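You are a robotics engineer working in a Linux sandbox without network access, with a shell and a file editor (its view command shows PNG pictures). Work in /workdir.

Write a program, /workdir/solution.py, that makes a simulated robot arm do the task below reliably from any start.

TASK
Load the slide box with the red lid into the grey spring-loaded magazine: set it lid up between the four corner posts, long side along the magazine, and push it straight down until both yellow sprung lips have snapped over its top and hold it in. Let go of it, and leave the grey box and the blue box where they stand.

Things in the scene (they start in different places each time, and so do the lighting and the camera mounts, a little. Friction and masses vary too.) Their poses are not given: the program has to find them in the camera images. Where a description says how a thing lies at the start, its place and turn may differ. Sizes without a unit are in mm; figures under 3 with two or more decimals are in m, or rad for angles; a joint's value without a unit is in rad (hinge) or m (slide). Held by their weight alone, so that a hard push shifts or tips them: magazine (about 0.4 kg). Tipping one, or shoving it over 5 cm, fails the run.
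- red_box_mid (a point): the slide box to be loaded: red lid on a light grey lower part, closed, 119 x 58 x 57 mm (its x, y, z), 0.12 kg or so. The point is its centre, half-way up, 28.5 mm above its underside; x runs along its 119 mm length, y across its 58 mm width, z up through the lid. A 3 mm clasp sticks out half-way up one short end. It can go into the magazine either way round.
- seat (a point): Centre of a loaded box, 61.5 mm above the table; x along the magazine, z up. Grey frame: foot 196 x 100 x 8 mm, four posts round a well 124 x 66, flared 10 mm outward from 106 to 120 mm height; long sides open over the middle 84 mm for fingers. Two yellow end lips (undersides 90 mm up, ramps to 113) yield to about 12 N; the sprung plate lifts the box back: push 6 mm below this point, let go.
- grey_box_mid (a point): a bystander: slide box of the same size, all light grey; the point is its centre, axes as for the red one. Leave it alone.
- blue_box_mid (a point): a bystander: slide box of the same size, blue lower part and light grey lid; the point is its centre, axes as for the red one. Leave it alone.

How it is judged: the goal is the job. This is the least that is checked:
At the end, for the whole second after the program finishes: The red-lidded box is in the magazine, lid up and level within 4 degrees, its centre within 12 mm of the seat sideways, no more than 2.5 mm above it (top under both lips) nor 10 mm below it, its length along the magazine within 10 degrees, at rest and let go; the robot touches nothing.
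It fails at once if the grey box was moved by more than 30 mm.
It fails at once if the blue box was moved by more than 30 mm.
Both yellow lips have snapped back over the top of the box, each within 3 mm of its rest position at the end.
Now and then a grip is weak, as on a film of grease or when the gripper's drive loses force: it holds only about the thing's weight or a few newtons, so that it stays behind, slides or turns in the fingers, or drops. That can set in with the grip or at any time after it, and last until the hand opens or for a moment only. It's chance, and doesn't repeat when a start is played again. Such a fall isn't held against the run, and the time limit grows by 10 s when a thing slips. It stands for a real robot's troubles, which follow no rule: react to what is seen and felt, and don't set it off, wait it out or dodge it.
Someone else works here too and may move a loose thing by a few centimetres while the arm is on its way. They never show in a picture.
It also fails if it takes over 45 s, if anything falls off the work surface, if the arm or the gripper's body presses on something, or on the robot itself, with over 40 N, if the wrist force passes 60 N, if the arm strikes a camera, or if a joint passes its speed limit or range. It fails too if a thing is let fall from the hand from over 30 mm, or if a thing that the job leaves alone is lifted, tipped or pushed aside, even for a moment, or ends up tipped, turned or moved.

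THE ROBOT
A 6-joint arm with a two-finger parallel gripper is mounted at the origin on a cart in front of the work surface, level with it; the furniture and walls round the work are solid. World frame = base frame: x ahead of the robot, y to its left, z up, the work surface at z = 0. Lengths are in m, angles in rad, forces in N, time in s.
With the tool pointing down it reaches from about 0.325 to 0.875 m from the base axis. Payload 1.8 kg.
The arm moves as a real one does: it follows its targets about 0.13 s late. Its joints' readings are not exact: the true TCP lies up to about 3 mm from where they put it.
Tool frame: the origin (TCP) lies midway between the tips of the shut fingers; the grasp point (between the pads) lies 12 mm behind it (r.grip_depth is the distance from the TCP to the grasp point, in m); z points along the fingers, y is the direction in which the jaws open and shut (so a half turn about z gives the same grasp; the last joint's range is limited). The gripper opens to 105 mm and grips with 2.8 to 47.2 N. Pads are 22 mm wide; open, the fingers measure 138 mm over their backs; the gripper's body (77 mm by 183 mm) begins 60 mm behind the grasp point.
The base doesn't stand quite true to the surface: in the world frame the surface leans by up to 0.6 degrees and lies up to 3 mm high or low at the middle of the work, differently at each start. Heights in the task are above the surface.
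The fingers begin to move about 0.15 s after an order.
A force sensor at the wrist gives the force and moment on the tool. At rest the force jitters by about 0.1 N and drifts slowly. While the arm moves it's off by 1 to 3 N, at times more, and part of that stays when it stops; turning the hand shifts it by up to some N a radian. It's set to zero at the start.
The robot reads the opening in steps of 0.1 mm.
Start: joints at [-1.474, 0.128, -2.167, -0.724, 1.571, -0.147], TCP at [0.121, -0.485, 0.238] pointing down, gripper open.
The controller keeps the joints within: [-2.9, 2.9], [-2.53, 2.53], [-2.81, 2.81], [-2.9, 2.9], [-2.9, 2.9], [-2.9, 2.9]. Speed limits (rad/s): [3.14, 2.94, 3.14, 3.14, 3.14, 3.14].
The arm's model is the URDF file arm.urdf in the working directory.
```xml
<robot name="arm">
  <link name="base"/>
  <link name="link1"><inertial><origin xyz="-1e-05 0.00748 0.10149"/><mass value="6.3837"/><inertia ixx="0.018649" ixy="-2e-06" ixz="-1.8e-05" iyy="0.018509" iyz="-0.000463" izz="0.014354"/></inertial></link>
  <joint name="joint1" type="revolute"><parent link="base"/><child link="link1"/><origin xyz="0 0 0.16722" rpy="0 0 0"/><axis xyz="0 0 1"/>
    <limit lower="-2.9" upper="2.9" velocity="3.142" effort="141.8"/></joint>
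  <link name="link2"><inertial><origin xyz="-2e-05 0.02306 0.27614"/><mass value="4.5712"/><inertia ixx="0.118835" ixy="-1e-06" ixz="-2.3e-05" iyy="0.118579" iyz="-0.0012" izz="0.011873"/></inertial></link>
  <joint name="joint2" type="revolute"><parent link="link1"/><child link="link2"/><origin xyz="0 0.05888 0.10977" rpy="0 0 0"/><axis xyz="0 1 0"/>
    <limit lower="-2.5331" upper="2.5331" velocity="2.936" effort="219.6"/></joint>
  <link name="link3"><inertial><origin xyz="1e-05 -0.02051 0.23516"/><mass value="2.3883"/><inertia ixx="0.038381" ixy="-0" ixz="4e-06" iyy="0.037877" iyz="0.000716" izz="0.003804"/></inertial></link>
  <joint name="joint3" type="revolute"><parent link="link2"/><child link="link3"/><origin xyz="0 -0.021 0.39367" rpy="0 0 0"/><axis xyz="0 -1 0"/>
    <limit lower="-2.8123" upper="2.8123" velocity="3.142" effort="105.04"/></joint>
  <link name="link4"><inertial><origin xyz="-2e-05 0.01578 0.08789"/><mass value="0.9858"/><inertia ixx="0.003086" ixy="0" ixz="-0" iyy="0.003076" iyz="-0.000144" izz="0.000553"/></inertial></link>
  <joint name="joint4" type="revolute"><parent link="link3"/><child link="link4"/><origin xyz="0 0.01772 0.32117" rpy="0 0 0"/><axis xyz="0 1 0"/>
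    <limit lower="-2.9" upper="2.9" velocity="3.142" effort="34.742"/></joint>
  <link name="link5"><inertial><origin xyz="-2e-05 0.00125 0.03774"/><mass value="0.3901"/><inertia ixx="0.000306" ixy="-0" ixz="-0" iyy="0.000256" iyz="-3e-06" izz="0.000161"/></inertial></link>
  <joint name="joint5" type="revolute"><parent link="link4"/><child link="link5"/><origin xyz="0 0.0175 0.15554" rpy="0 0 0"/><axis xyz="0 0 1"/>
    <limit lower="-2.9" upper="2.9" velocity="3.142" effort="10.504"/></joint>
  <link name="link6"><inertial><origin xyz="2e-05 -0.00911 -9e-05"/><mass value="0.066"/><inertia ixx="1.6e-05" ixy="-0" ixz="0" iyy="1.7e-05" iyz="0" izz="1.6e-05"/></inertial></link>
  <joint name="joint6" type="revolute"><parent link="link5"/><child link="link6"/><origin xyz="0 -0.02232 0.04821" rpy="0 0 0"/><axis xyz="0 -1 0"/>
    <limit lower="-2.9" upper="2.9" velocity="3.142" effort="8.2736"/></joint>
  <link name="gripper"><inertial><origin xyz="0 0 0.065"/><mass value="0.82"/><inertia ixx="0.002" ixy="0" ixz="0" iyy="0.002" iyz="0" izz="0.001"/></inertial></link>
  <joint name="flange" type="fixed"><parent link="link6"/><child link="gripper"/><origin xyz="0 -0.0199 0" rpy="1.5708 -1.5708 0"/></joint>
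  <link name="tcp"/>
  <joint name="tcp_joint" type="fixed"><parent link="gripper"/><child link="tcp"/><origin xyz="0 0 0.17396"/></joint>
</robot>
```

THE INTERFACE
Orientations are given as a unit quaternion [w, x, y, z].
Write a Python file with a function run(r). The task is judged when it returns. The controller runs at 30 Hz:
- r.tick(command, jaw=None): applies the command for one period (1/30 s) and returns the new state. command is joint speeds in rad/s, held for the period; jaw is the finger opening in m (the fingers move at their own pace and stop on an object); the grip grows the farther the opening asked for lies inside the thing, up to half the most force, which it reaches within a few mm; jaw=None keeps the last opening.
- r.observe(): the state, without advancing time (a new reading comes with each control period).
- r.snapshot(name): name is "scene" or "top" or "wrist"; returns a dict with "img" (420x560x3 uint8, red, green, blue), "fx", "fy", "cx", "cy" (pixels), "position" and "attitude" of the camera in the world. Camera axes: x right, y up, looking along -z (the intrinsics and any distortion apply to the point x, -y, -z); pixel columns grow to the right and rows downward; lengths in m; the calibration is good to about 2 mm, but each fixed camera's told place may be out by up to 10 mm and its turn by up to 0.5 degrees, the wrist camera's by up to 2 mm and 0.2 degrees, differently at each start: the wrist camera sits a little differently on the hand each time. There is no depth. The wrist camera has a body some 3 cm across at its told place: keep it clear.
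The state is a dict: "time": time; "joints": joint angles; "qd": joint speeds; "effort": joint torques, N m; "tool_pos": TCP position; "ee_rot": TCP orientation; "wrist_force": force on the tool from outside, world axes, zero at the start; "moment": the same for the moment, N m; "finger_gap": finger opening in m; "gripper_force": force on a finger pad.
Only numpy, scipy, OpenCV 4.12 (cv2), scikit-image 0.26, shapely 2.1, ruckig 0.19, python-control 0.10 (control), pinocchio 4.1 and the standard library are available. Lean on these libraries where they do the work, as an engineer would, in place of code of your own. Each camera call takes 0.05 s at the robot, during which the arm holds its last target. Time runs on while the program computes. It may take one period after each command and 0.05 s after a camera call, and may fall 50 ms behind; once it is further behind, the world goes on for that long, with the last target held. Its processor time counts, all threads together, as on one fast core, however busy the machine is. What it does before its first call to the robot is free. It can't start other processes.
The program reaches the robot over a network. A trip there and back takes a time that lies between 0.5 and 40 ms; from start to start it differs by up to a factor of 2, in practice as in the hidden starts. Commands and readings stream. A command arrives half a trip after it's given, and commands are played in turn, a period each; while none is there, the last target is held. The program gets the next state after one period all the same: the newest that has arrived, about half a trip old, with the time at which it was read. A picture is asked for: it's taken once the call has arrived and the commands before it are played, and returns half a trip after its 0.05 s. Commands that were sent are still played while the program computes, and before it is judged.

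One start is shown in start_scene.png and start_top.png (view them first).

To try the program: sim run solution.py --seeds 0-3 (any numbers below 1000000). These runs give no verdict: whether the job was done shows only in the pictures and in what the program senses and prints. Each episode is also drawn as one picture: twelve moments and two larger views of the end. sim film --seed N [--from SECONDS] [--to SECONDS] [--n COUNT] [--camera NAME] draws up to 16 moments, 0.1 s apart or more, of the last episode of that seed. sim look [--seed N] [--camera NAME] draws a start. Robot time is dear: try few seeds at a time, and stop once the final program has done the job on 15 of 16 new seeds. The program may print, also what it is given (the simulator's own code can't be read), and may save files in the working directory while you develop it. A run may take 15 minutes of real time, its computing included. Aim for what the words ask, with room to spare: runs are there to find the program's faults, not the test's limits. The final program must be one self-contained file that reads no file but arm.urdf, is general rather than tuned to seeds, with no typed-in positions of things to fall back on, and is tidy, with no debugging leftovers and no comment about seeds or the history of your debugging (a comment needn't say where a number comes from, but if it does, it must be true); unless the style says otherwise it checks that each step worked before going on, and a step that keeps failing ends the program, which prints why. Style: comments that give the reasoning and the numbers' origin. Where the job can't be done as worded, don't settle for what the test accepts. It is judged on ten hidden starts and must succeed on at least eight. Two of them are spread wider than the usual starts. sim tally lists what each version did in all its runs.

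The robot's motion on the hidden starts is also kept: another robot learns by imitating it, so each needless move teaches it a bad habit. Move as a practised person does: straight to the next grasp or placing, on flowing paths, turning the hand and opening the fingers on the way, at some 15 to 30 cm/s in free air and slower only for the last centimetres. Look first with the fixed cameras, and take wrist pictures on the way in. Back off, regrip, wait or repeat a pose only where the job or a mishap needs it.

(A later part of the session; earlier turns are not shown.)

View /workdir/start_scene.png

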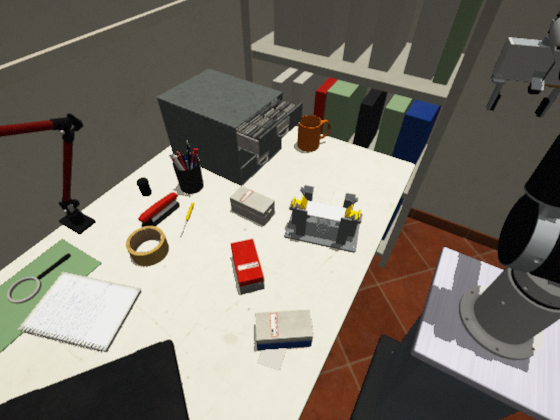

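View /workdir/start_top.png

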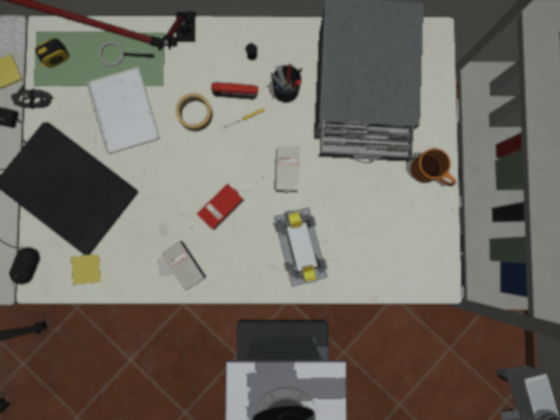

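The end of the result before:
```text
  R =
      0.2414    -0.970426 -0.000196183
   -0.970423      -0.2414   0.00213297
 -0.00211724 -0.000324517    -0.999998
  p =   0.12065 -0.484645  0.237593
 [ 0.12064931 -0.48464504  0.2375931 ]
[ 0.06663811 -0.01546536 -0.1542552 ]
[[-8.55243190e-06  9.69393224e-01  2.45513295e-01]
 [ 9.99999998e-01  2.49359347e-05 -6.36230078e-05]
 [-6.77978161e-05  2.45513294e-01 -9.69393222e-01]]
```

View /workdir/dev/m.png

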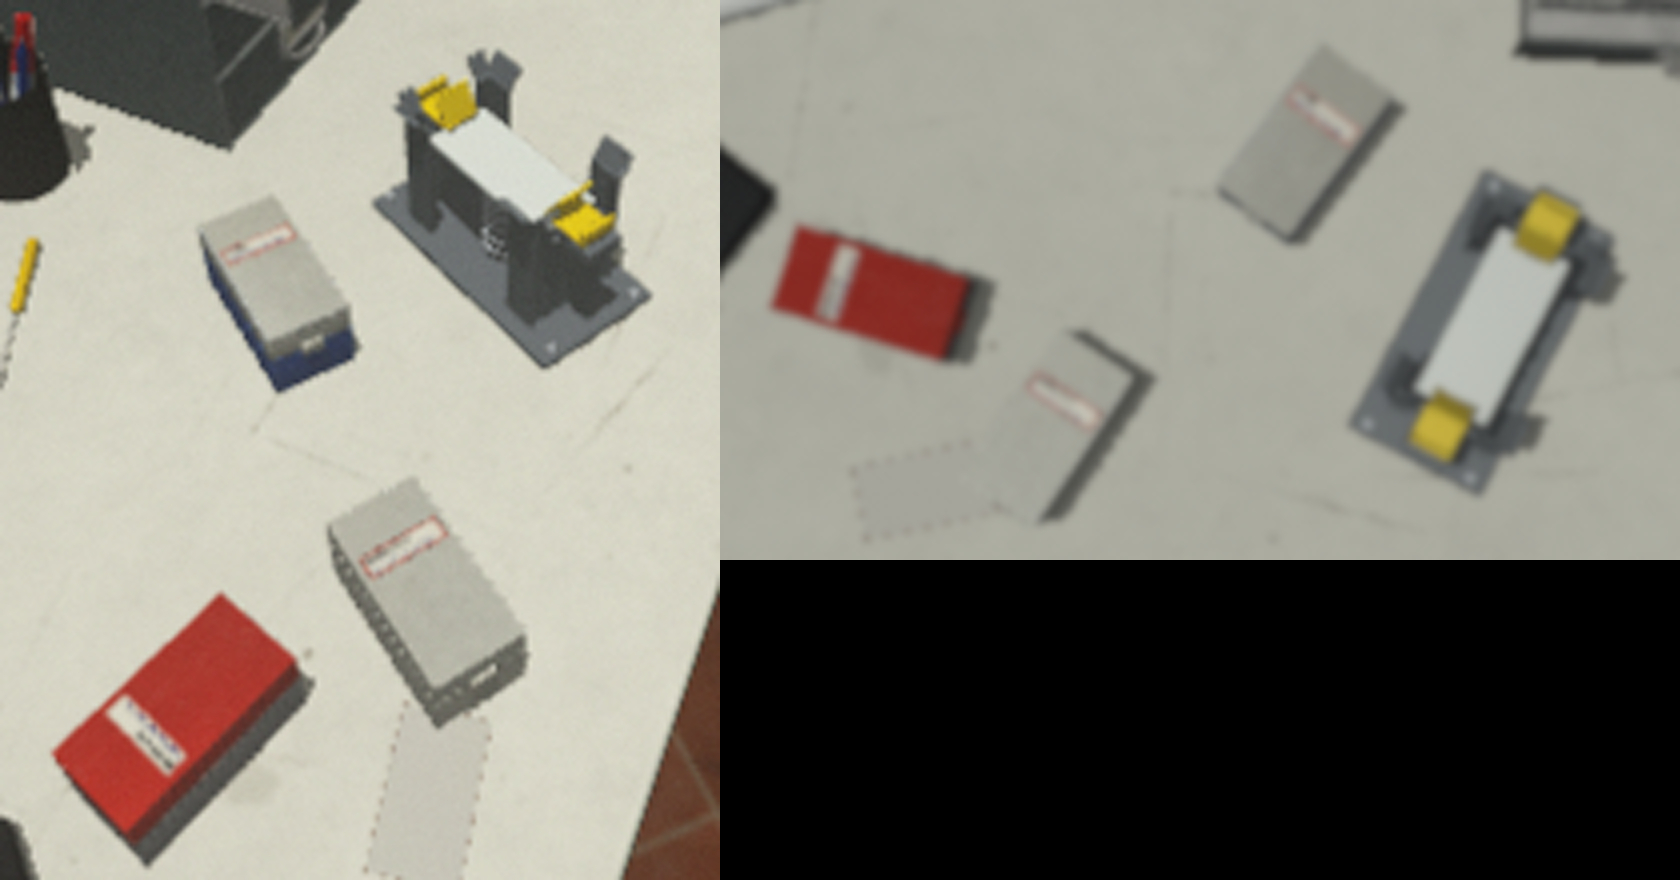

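```bash
cd /workdir; cat > dev/lib.py <<'E'
import numpy as np, cv2, pinocchio as pin, pickle
from scipy.spatial.transform import Rotation as Ro
M=pin.buildModelFromUrdf('/workdir/arm.urdf');D=M.createData();F=M.getFrameId('tcp')
def fk(q):
    pin.framesForwardKinematics(M,D,q);return D.oMf[F].copy()
def down(yaw):
    c,s=np.cos(yaw),np.sin(yaw);return np.array([[c,s,0],[s,-c,0],[0,0,-1.]])
def ik(q,p,R):
    q=q.copy()
    for i in range(20):
        T=fk(q);e=np.r_[p-T.translation,pin.log3(R@T.rotation.T)]
        if np.abs(e).max()<1e-6:break
        J=pin.computeFrameJacobian(M,D,q,F,pin.LOCAL_WORLD_ALIGNED);q+=np.linalg.solve(J,e)
    return q
def camR(c):return Ro.from_quat(c['attitude'],scalar_first=True).as_matrix()@np.diag([1,-1,-1.])
def back(c,uv,z):
    uv=np.atleast_2d(uv);d=np.c_[(uv[:,0]-c['cx'])/c['fx'],(uv[:,1]-c['cy'])/c['fy'],np.ones(len(uv))]@camR(c).T
    return c['position']+d*((z-c['position'][2])/d[:,2])[:,None]
def proj(c,P):
    p=(np.atleast_2d(P)-c['position'])@camR(c);return np.c_[c['cx']+c['fx']*p[:,0]/p[:,2],c['cy']+c['fy']*p[:,1]/p[:,2]]
E
cat dev/lib.py > dev/survey.py; cat >> dev/survey.py <<'E'
def run(r):
    s=r.observe();q=s['joints'].copy();T=fk(q);cur=np.r_[T.translation,np.arctan2(T.rotation[1,0],T.rotation[0,0])]
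    log=[];pics=[]
    def snap(n,tag):
        c=r.snapshot(n);c['tag']=tag;c['name']=n;c['state']=r.observe();pics.append(c);return c
    top=snap('top','start');snap('scene','start')
    # seed 0 pixel positions, survey only
    a,b=back(top,[[337,196],[310,246]],.105);mag=(a+b)/2;my=np.arctan2(*(a-b)[1::-1])
    a,b=back(top,[[148,208],[193,218]],.057);box=(a+b)/2;by=np.arctan2(*(b-a)[1::-1])
    print(mag,my,box,by)
    def go(g,T,jaw=None,settle=8,snapat=()):
        nonlocal q,cur
        g=np.array(g,float);n=int(T*30);c0=cur.copy()
        for i in range(1,n+1+settle):
            u=min(1,i/n);u=u**3*(10-15*u+6*u*u);cur=c0+(g-c0)*u
            q2=ik(q,cur[:3],down(cur[3]));s=r.tick((q2-q)*30,jaw);q=q2;log.append((cur.copy(),q.copy(),s))
            if i in snapat: snap('wrist','moving')
    def at(o,yaw,dx,dy,z,dyaw=0):
        c,s=np.cos(yaw),np.sin(yaw);return [o[0]+c*dx-s*dy,o[1]+s*dx+c*dy,z,yaw+dyaw]
    go([.36,-.28,.24,-.6],1.5,settle=0)
    go(at(mag,my,0,0,.22),1.2,snapat=(18,));snap('wrist','m0')
    go(at(mag,my,-.02,0,.15),.8);snap('wrist','m1')
    go(at(mag,my,-.03,.1,.15),.8);snap('wrist','m2')
    go(at(mag,my,-.0,.0,.15,1.57),1.5);snap('wrist','m3')
    go(at(mag,my,0,.1,.15,-1.57),2.5);snap('wrist','m4')
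    go(at(mag,my,0,.05,.14,-1.57),.8);snap('wrist','m5')
    go(at(box,by,0,0,.18),1.8);snap('wrist','b0')
    go(at(box,by,0,0,.10),.8);snap('wrist','b1')
    go(at(box,by,-.05,0.07,.10),.8);snap('wrist','b2')
    go(at(box,by,0,0,.075),.8);snap('wrist','b3');snap('top','b3');snap('scene','b3')
    pickle.dump((log,pics),open('/workdir/data/survey.pkl','wb'))
E
sim run dev/survey.py --seeds 0
python -c "
import cv2,numpy as np,pickle
log,pics=pickle.load(open('data/survey.pkl','rb'))
ims=[p['img'][:,:,::-1] for p in pics[2:14]]
print([p['tag'] for p in pics])
cv2.imwrite('dev/m.png',np.vstack([np.hstack(ims[i*3:i*3+3]) for i in range(4)]))
"
```

View /workdir/dev/m.png

```text
seed 0: ran (18.32 s, 0.05 s of it while the program computed)
  peaks (forces smoothed over 0.04 s; joint_speed as a share of its limit): {'wrist_N': 1.88, 'joint_speed': 0.79}
  printed:
    [ 0.52226418 -0.07011524  0.105     ] -0.4994355885878308 [0.54472424 0.32048018 0.057     ] -1.7893137137269668
seed 0 drawn, picture: /workdir/pics/film_3_0.png
1 run
['start', 'start', 'moving', 'm0', 'm1', 'm2', 'm3', 'm4', 'm5', 'b0', 'b1', 'b2', 'b3', 'b3', 'b3']
```

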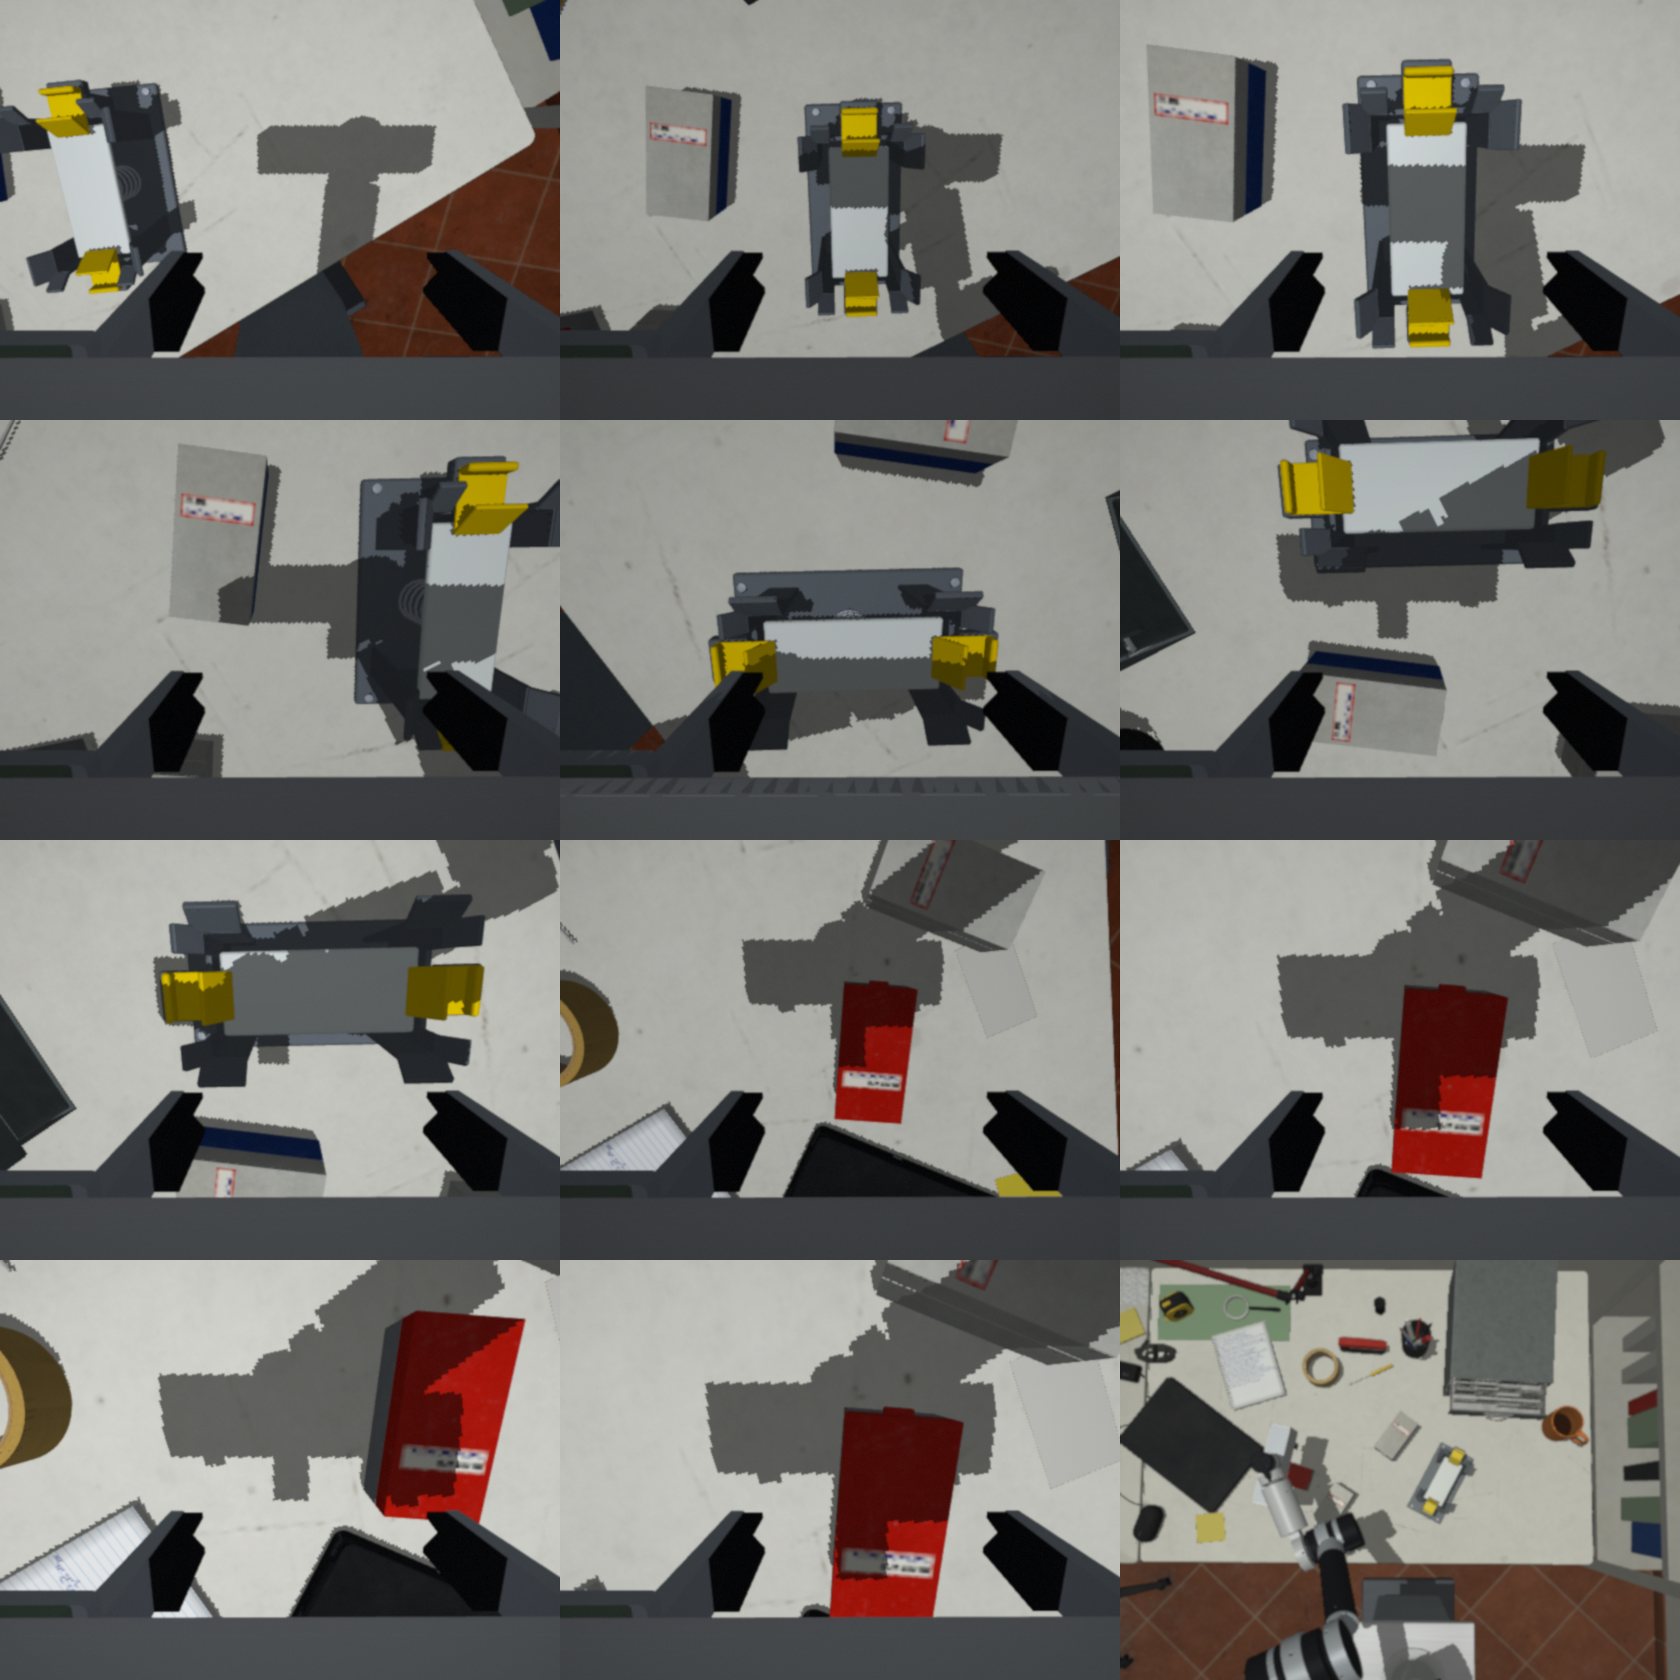

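```bash
cd /workdir; python -c "
import cv2,numpy as np,pickle,sys
sys.path.insert(0,'dev');from lib import *
log,pics=pickle.load(open('data/survey.pkl','rb'))
P={p['tag']:p for p in pics if p['name']=='wrist'}
def crop(t,x,y,w=120):
    im=P[t]['img'][max(0,y-w//2):max(0,y-w//2)+w,x-w//2:x+w//2,::-1]
    im=(255*(im/255.)**.7).astype(np.uint8)
    return cv2.resize(im,(480,480),interpolation=cv2.INTER_CUBIC)
c=[crop('moving',70,110),crop('moving',100,265),crop('m1',308,100),crop('m1',310,315),crop('m2',485,80),crop('m3',185,245),crop('m3',405,240),crop('m4',200,65),crop('m4',445,60),crop('m5',198,155),crop('m5',445,150),crop('b3',340,170)]
cv2.imwrite('dev/m.png',np.vstack([np.hstack(c[i*4:i*4+4]) for i in range(3)]))
import matplotlib;matplotlib.use('Agg');import matplotlib.pyplot as plt
t=np.array([l[2]['time'] for l in log]);cm=np.array([l[0][:3] for l in log]);a=np.array([l[2]['tool_pos'] for l in log]);f=np.array([l[2]['wrist_force'] for l in log])
fig,ax=plt.subplots(4,1,figsize=(16,12));ax[0].plot(t,cm,'--');ax[0].plot(t,a);ax[1].plot(t,(a-cm)*1e3);ax[1].set_ylim(-3,3);ax[2].plot(t,f);ax[3].plot(t[1:],np.linalg.norm(np.diff(a,axis=0),axis=1)/np.diff(t),'.-')
for x in ax:x.grid()
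plt.savefig('dev/p.png')
for p in pics:
  if p['name']=='wrist':
    s=p['state'];T=fk(s['joints']);print(p['tag'],s['time'],T.rotation.T@(p['position']-T.translation))
"
```

View /workdir/dev/m.png

View /workdir/dev/p.png

```text
moving 2.2917 [ 0.06486672  0.0040865  -0.15552299]
m0 3.225 [ 0.06659518 -0.01545995 -0.15413534]
m1 4.3583 [ 0.06684102 -0.01548901 -0.15449357]
m2 5.4917 [ 0.06655293 -0.01542918 -0.15420682]
m3 7.325 [ 0.06713073 -0.01543623 -0.15386687]
m4 10.1583 [ 0.06704695 -0.0154818  -0.15440833]
m5 11.2917 [ 0.0666416  -0.01546918 -0.15426747]
b0 13.425 [ 0.06667783 -0.01540411 -0.15427706]
b1 14.5583 [ 0.06656229 -0.01558102 -0.15439117]
b2 15.6917 [ 0.06673043 -0.01534196 -0.15412445]
b3 16.825 [ 0.06654011 -0.01558238 -0.15390353]
```

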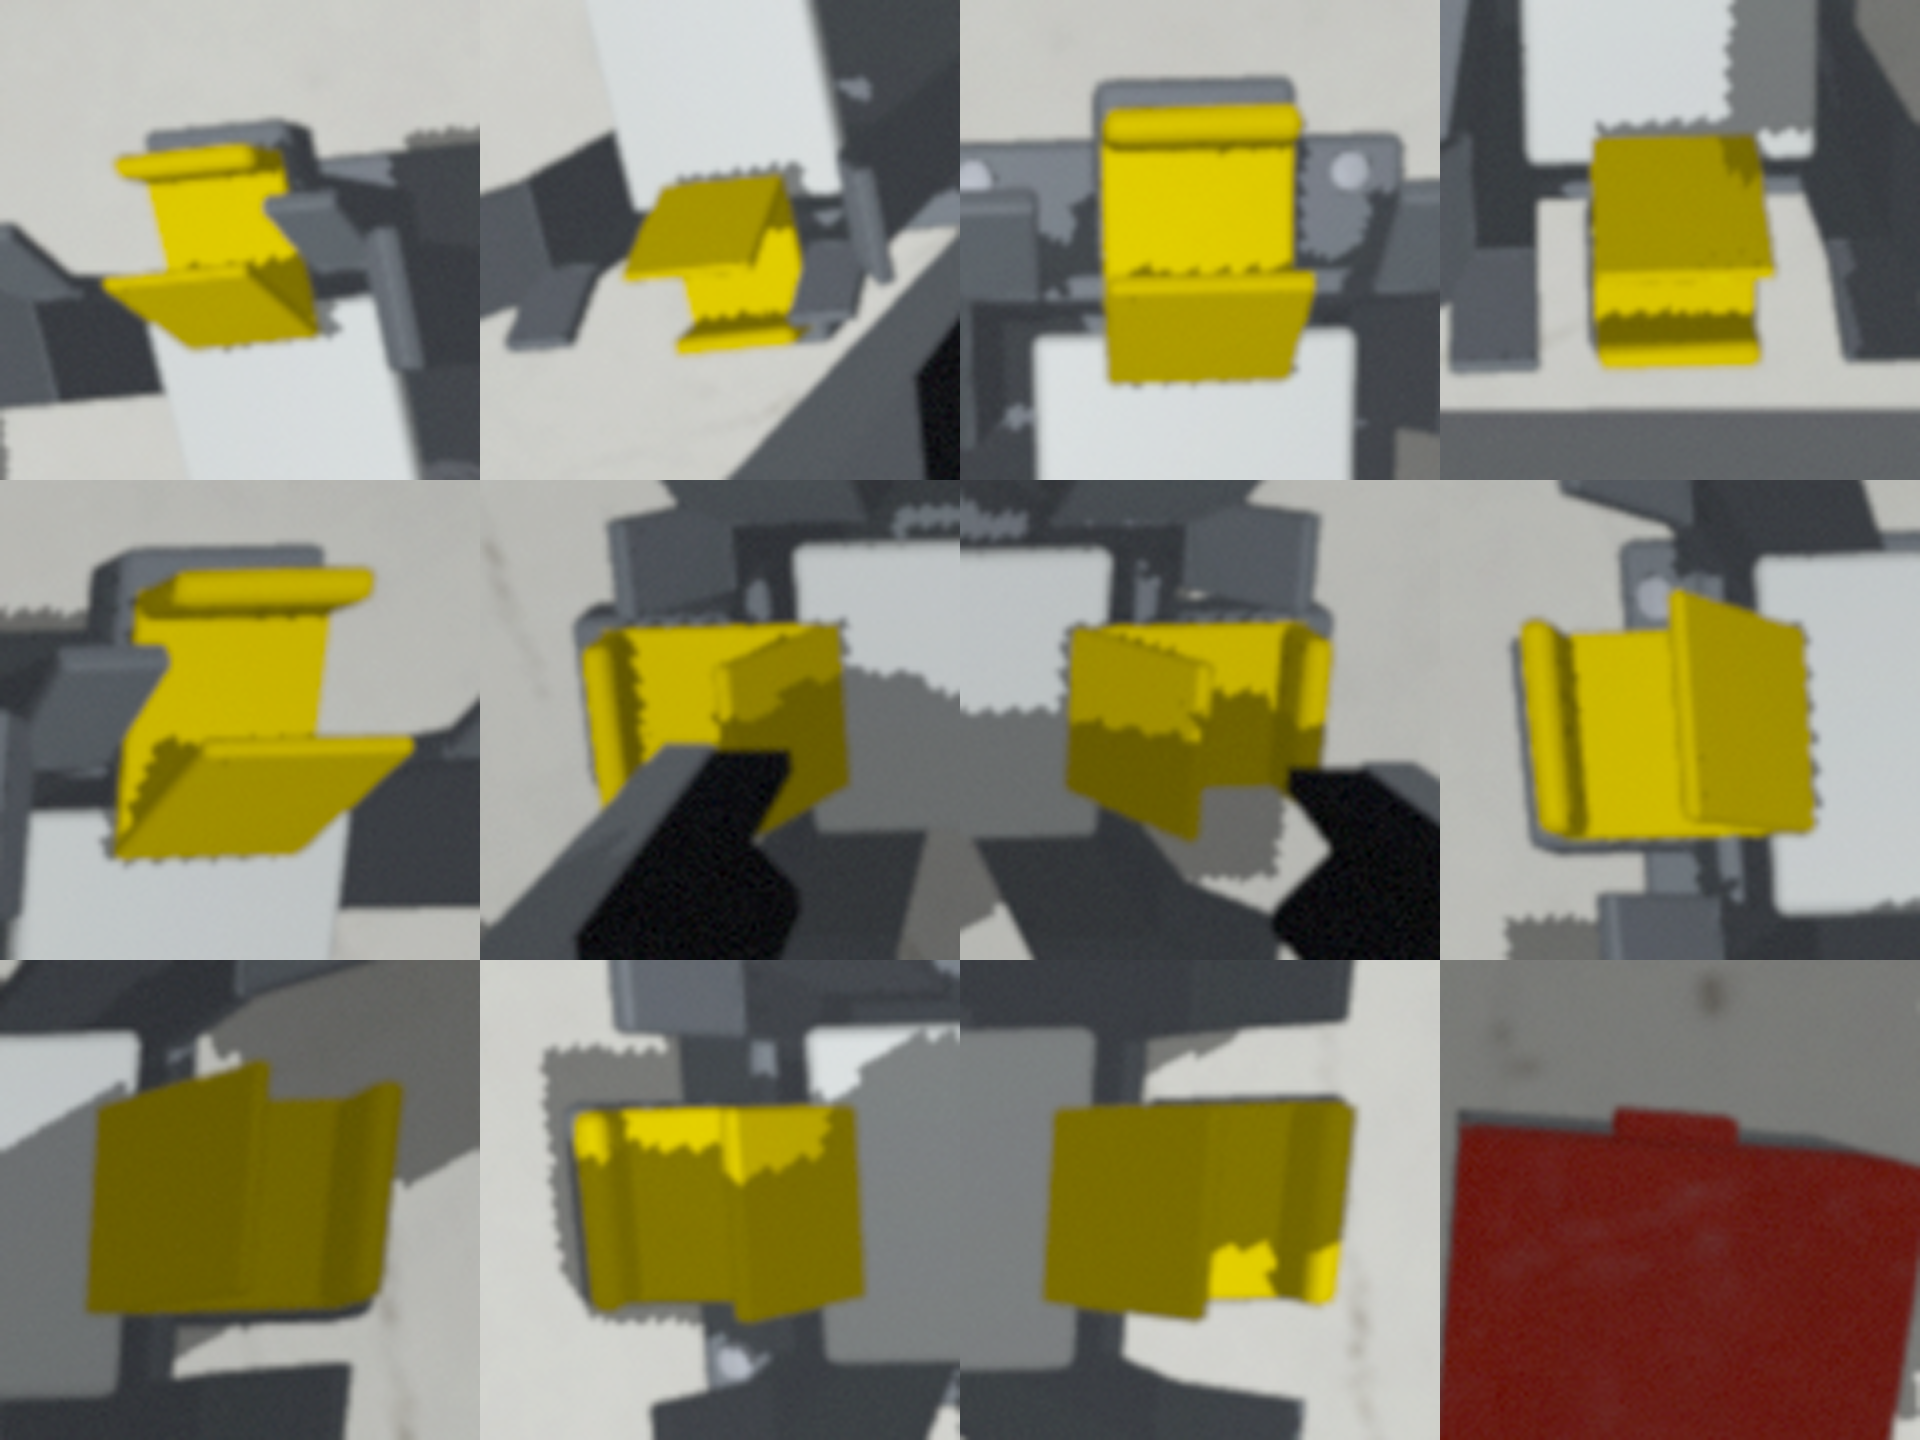

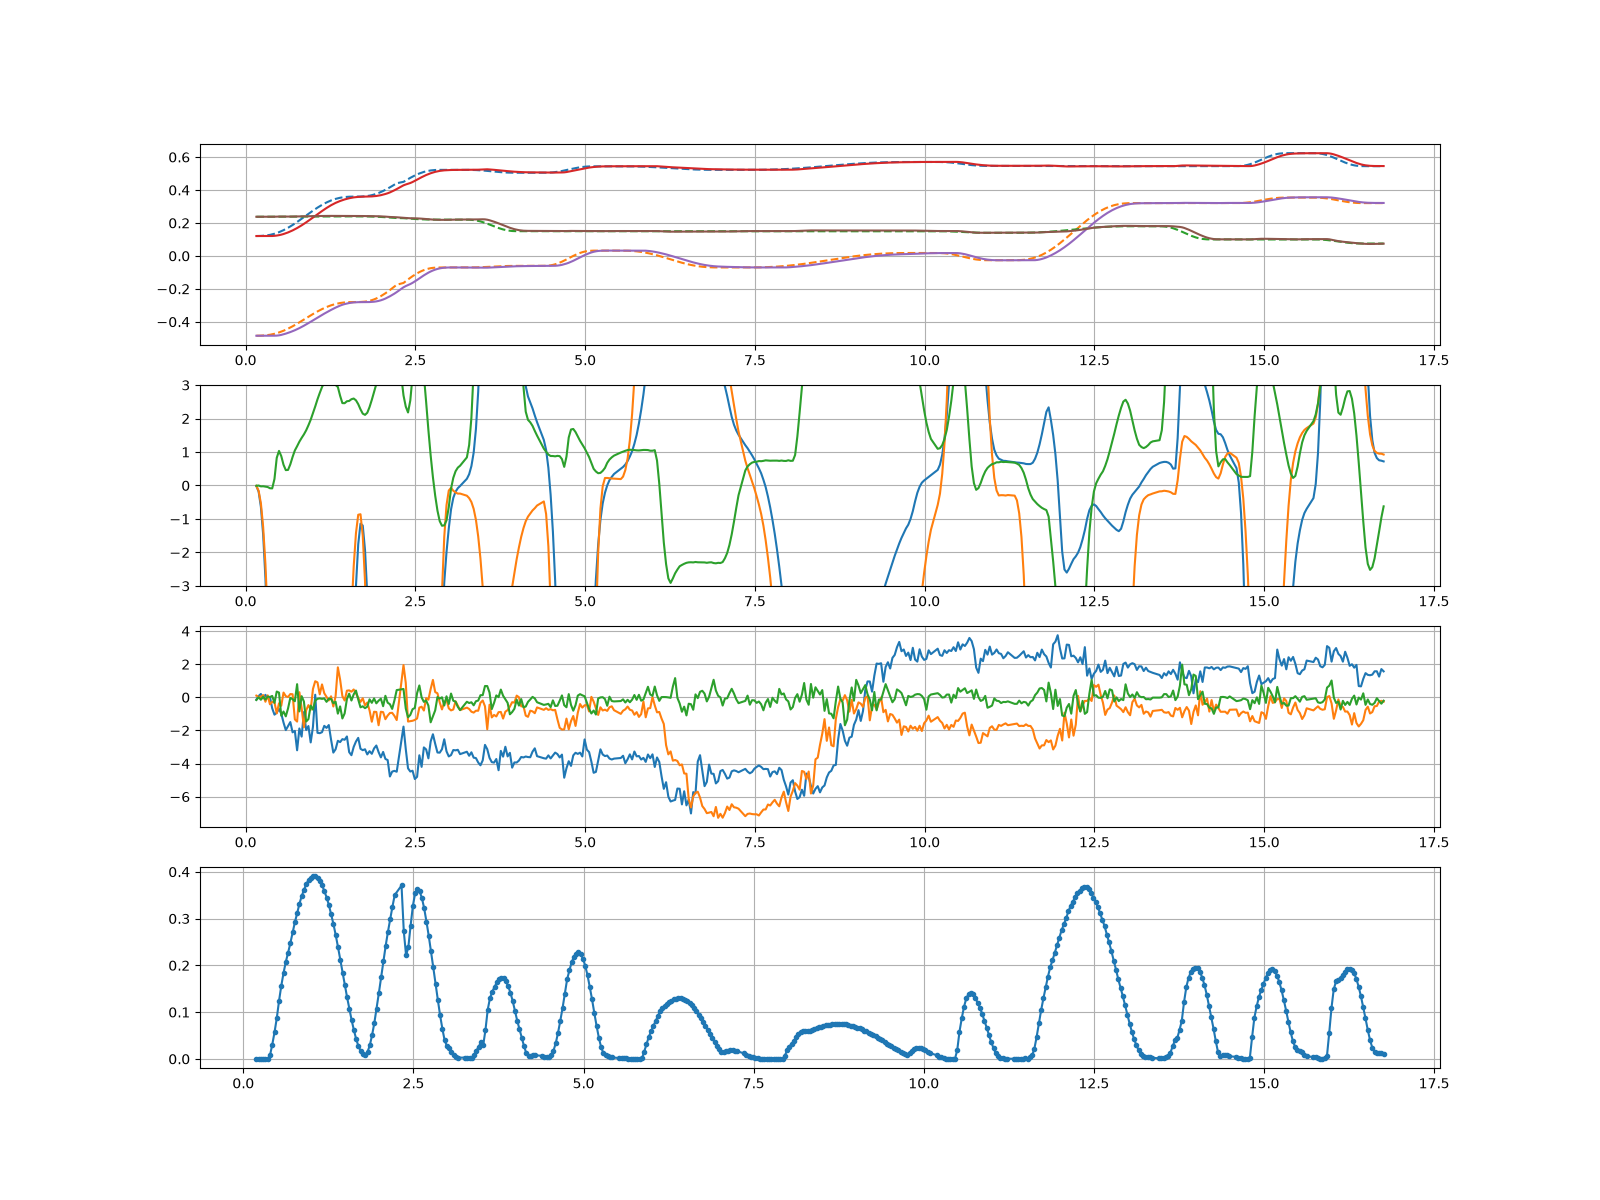

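```bash
cd /workdir; for s in $(seq 12 47); do p=$(sim look --seed $s --camera top | awk '{print $2}'); mv $p data/look_top_$s.png; done
python -c "
import cv2,numpy as np
ims=[cv2.putText(cv2.imread(f'data/look_top_{i}.png')[90:310,120:470].copy(),str(i),(3,15),0,.5,(255,0,0),2) for i in range(12,48)]
cv2.imwrite('dev/m.png',np.vstack([np.hstack(ims[i*6:i*6+6]) for i in range(6)]))
"
```

View /workdir/dev/m.png

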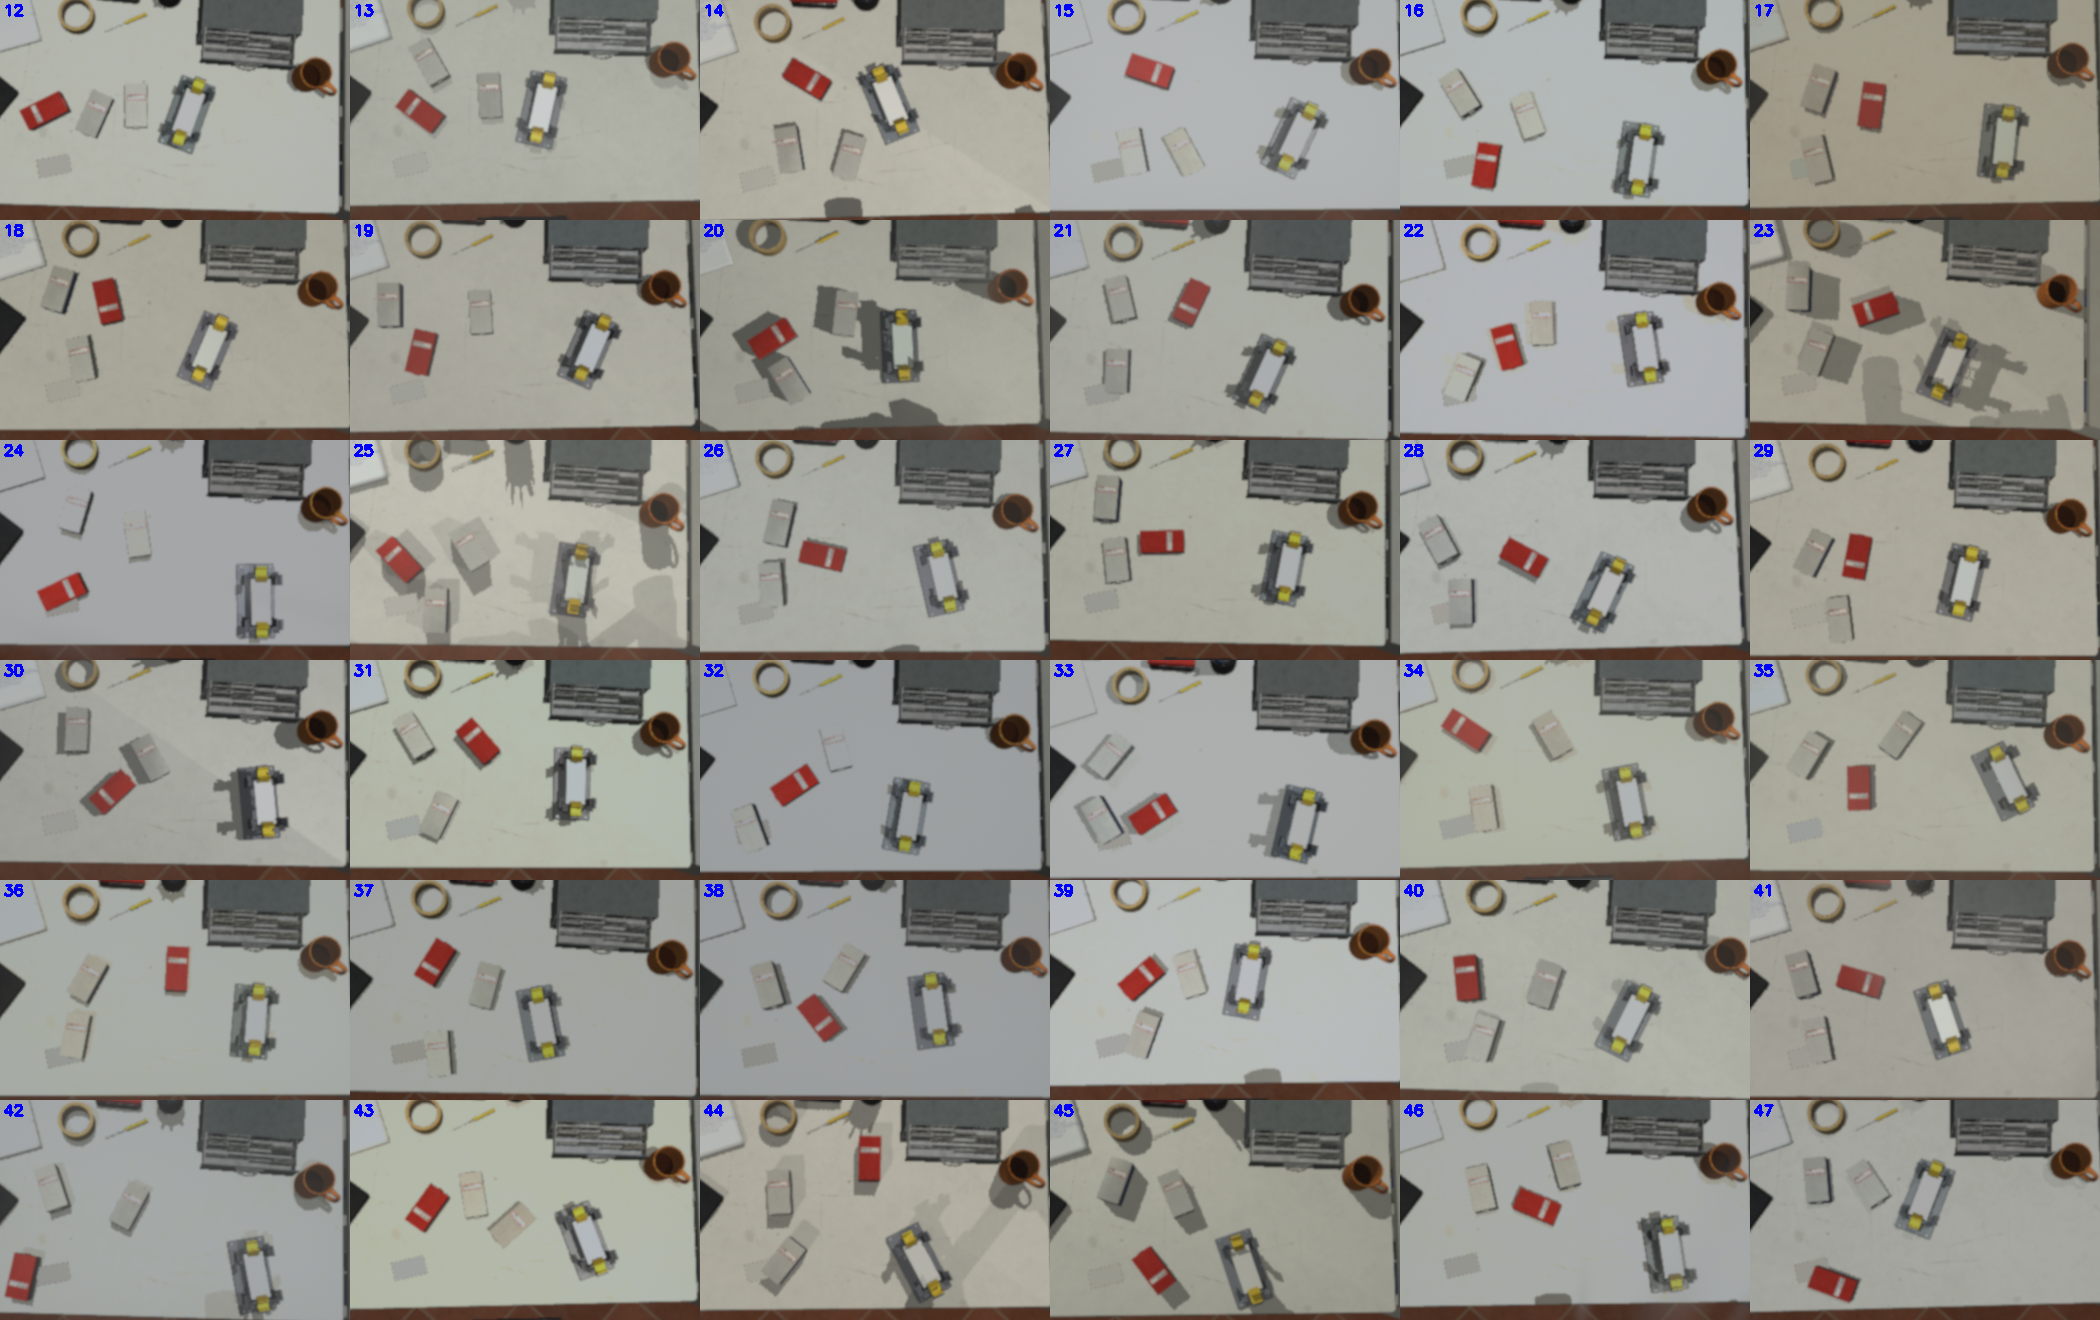

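```bash
cd /workdir; cat > dev/col.py <<'E'
import cv2,numpy as np
def balance(img):
    f=img.astype(np.float32)
    s=f[::6,::6].reshape(-1,3); 
    grey=s[(s.min(1)>0.7*s.max(1))&(s.max(1)>60)]
    m=np.median(grey/grey.mean(1,keepdims=True),axis=0)
    return f/m.astype(np.float32),m
for i in range(48):
    im=cv2.imread(f'data/look_top_{i}.png')[:,:,::-1]
    f,m=balance(im); f=f[110:300,125:420]
    R,G,B=f[...,0],f[...,1],f[...,2]
    red=((R-G)/R>0.25)&((G-B)/R<0.12)
    n,l,st,_=cv2.connectedComponentsWithStats(cv2.erode(red.astype(np.uint8),np.ones((3,3))))
    c=[k for k in range(1,n) if st[k,2]<60 and st[k,3]<60]
    k=max(c,key=lambda k:st[k,4]); rv=np.median(f[l==k],0)
    y=((G-B)/G>0.2)&(G>0.62*R)
    n,l,st,_=cv2.connectedComponentsWithStats(cv2.erode(y.astype(np.uint8),np.ones((3,3))))
    out=[]
    for k in range(1,n):
        if st[k,4]>40 and st[k,2]<20 and st[k,3]<20:
            v=np.median(f[l==k],0);out.append('%d: %.2f %.2f G%d'%(st[k,4],v[1]/v[0],v[2]/v[1],v[1]))
    print(i,m.round(2),'red R%d %.2f %.2f'%(rv[0],rv[1]/rv[0],rv[2]/rv[0]),out)
E
python dev/col.py 2>/dev/null
python -c "
import pickle,sys,numpy as np
sys.path.insert(0,'dev');from lib import *
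log,pics=pickle.load(open('data/survey.pkl','rb'))
top,sc=pics[:2]
def tri(a,b):
    A=[];bb=[]
    for c,uv in((top,a),(sc,b)):
        d=back(c,uv,0)[0]-c['position'];d/=np.linalg.norm(d);P=np.eye(3)-np.outer(d,d);A.append(P);bb.append(P@c['position'])
    return np.linalg.lstsq(np.vstack(A),np.concatenate(bb))[0]
print('drawer front-left',tri([331,152],[246,136]),'cab top',tri([332,119],[212,124]))
for p in pics:
  if p['tag']=='m5': print(p['img'][150,440],p['img'][135,200],p['img'][100,100])
  if p['tag']=='b1': print(p['img'][200,330],p['img'][255,350],p['img'][100,100])
"

```

```text
0 [1.02 1.02 0.96] red R132 0.32 0.29 ['133: 0.90 0.39 G145', '123: 0.90 0.39 G159']
1 [1.05 1.03 0.92] red R130 0.31 0.28 ['127: 0.94 0.40 G154', '127: 0.94 0.40 G154']
2 [1.03 1.02 0.95] red R139 0.31 0.27 ['127: 0.88 0.37 G138', '119: 0.88 0.38 G148']
3 [1.02 1.02 0.97] red R134 0.31 0.28 ['121: 0.87 0.43 G151', '123: 0.86 0.45 G145']
4 [0.98 1.01 1.02] red R159 0.29 0.24 ['130: 0.96 0.36 G146', '126: 0.97 0.37 G158']
5 [0.98 1.01 1.02] red R162 0.28 0.23 ['129: 0.95 0.40 G145', '124: 0.97 0.43 G158']
6 [0.99 1.   1.01] red R143 0.43 0.41 ['121: 0.97 0.50 G136', '128: 0.94 0.51 G137']
7 [1.   1.02 0.98] red R128 0.30 0.26 ['134: 0.95 0.40 G128', '129: 0.96 0.40 G139']
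8 [0.99 1.02 0.99] red R165 0.28 0.24 ['123: 0.98 0.41 G163', '123: 0.98 0.43 G160']
9 [1.   1.02 0.98] red R147 0.30 0.26 ['113: 0.94 0.40 G144', '132: 0.92 0.41 G134']
10 [1.04 1.02 0.95] red R141 0.45 0.43 ['123: 0.96 0.43 G167', '112: 0.98 0.48 G180']
11 [1.02 1.02 0.96] red R133 0.31 0.27 ['132: 0.91 0.38 G129', '140: 0.91 0.38 G133']
12 [1.01 1.02 0.97] red R142 0.30 0.27 ['116: 0.96 0.41 G149', '121: 0.98 0.41 G161']
13 [1.01 1.02 0.96] red R137 0.44 0.42 ['117: 0.90 0.50 G152', '114: 0.91 0.51 G162']
14 [1.03 1.02 0.95] red R135 0.31 0.28 ['129: 0.87 0.43 G132', '113: 0.87 0.42 G156']
15 [0.99 1.01 1.  ] red R165 0.43 0.41 ['127: 0.97 0.53 G154', '125: 0.98 0.54 G164']
16 [0.98 1.01 1.  ] red R156 0.29 0.24 ['135: 0.98 0.38 G157', '141: 0.95 0.38 G152']
17 [1.05 1.03 0.92] red R123 0.46 0.44 ['123: 0.95 0.51 G125', '133: 0.94 0.49 G124']
18 [1.03 1.02 0.94] red R128 0.31 0.28 ['115: 0.89 0.41 G145', '111: 0.89 0.42 G160']
19 [1.02 1.02 0.96] red R131 0.46 0.45 ['116: 0.89 0.41 G130', '109: 0.92 0.43 G146']
20 [1.02 1.02 0.95] red R119 0.33 0.30 ['127: 0.87 0.38 G125', '126: 0.89 0.48 G124']
21 [1.01 1.02 0.97] red R135 0.48 0.46 ['60: 0.65 0.63 G34', '114: 0.92 0.45 G133', '116: 0.92 0.44 G136']
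22 [0.99 1.   1.01] red R163 0.29 0.24 ['128: 0.96 0.38 G157', '130: 0.97 0.39 G158']
23 [1.05 1.02 0.93] red R119 0.31 0.29 ['127: 0.89 0.38 G114', '120: 0.89 0.40 G121']
24 [0.99 1.   1.01] red R159 0.29 0.25 ['132: 0.99 0.42 G147', '150: 0.90 0.40 G130']
25 [1.03 1.02 0.95] red R146 0.44 0.43 ['112: 0.88 0.58 G119', '128: 0.87 0.53 G126']
26 [1.01 1.02 0.98] red R133 0.41 0.38 ['125: 0.97 0.47 G147', '121: 0.99 0.49 G153']
27 [1.02 1.02 0.96] red R130 0.30 0.26 ['123: 0.94 0.39 G136', '122: 0.94 0.39 G142']
28 [1.   1.02 0.98] red R137 0.30 0.27 ['116: 0.90 0.41 G135', '125: 0.89 0.42 G130']
29 [1.04 1.02 0.94] red R128 0.31 0.28 ['128: 0.92 0.40 G144', '124: 0.95 0.41 G152']
30 [1.01 1.02 0.97] red R135 0.41 0.39 ['128: 0.90 0.40 G140', '126: 0.90 0.39 G142']
31 [1.   1.03 0.97] red R145 0.29 0.26 ['116: 0.98 0.47 G150', '130: 0.97 0.48 G140']
32 [0.98 1.01 1.01] red R146 0.29 0.25 ['134: 0.98 0.39 G142', '133: 0.99 0.39 G143']
33 [0.99 1.01 1.  ] red R147 0.30 0.26 ['132: 0.96 0.37 G148', '139: 0.97 0.37 G149']
34 [1.01 1.03 0.96] red R151 0.47 0.45 ['115: 0.99 0.52 G157', '127: 0.97 0.51 G151']
35 [1.02 1.03 0.95] red R134 0.51 0.49 ['119: 0.96 0.50 G142', '114: 0.95 0.51 G141']
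36 [0.99 1.02 0.99] red R149 0.41 0.38 ['134: 0.96 0.47 G144', '135: 0.95 0.48 G144']
37 [1.   1.02 0.99] red R133 0.30 0.25 ['127: 0.98 0.38 G141', '133: 0.99 0.38 G143']
38 [0.99 1.01 1.01] red R136 0.40 0.37 ['135: 0.98 0.45 G137', '134: 0.98 0.47 G142']
39 [0.99 1.01 1.  ] red R159 0.29 0.25 ['127: 0.92 0.40 G148', '115: 0.97 0.41 G169']
40 [1.01 1.02 0.96] red R136 0.40 0.38 ['122: 0.99 0.46 G154', '121: 1.00 0.46 G162']
41 [1.03 1.02 0.96] red R127 0.45 0.43 ['112: 0.90 0.50 G146', '117: 0.90 0.49 G148']
42 [0.99 1.01 1.  ] red R140 0.42 0.39 ['116: 0.96 0.51 G145', '132: 0.94 0.48 G128']
43 [1.01 1.03 0.96] red R151 0.29 0.25 ['122: 0.95 0.40 G150', '117: 0.97 0.40 G151']
44 [1.04 1.02 0.94] red R132 0.30 0.27 ['120: 0.90 0.38 G137', '125: 0.88 0.38 G123']
45 [1.03 1.03 0.95] red R123 0.31 0.28 ['114: 0.88 0.39 G110', '139: 0.87 0.39 G114']
46 [1.   1.02 0.99] red R142 0.29 0.25 ['136: 0.96 0.40 G138', '125: 0.96 0.56 G137']
47 [1.01 1.02 0.97] red R126 0.30 0.27 ['119: 0.93 0.41 G131', '114: 0.95 0.42 G147']
drawer front-left [ 0.66683112 -0.08323862  0.21635086] cab top [ 0.74924162 -0.07958187  0.23232782]
[88 75  0] [205 179   0] [190 191 184]
[66 12  6] [147  18   7] [181 182 175]
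```

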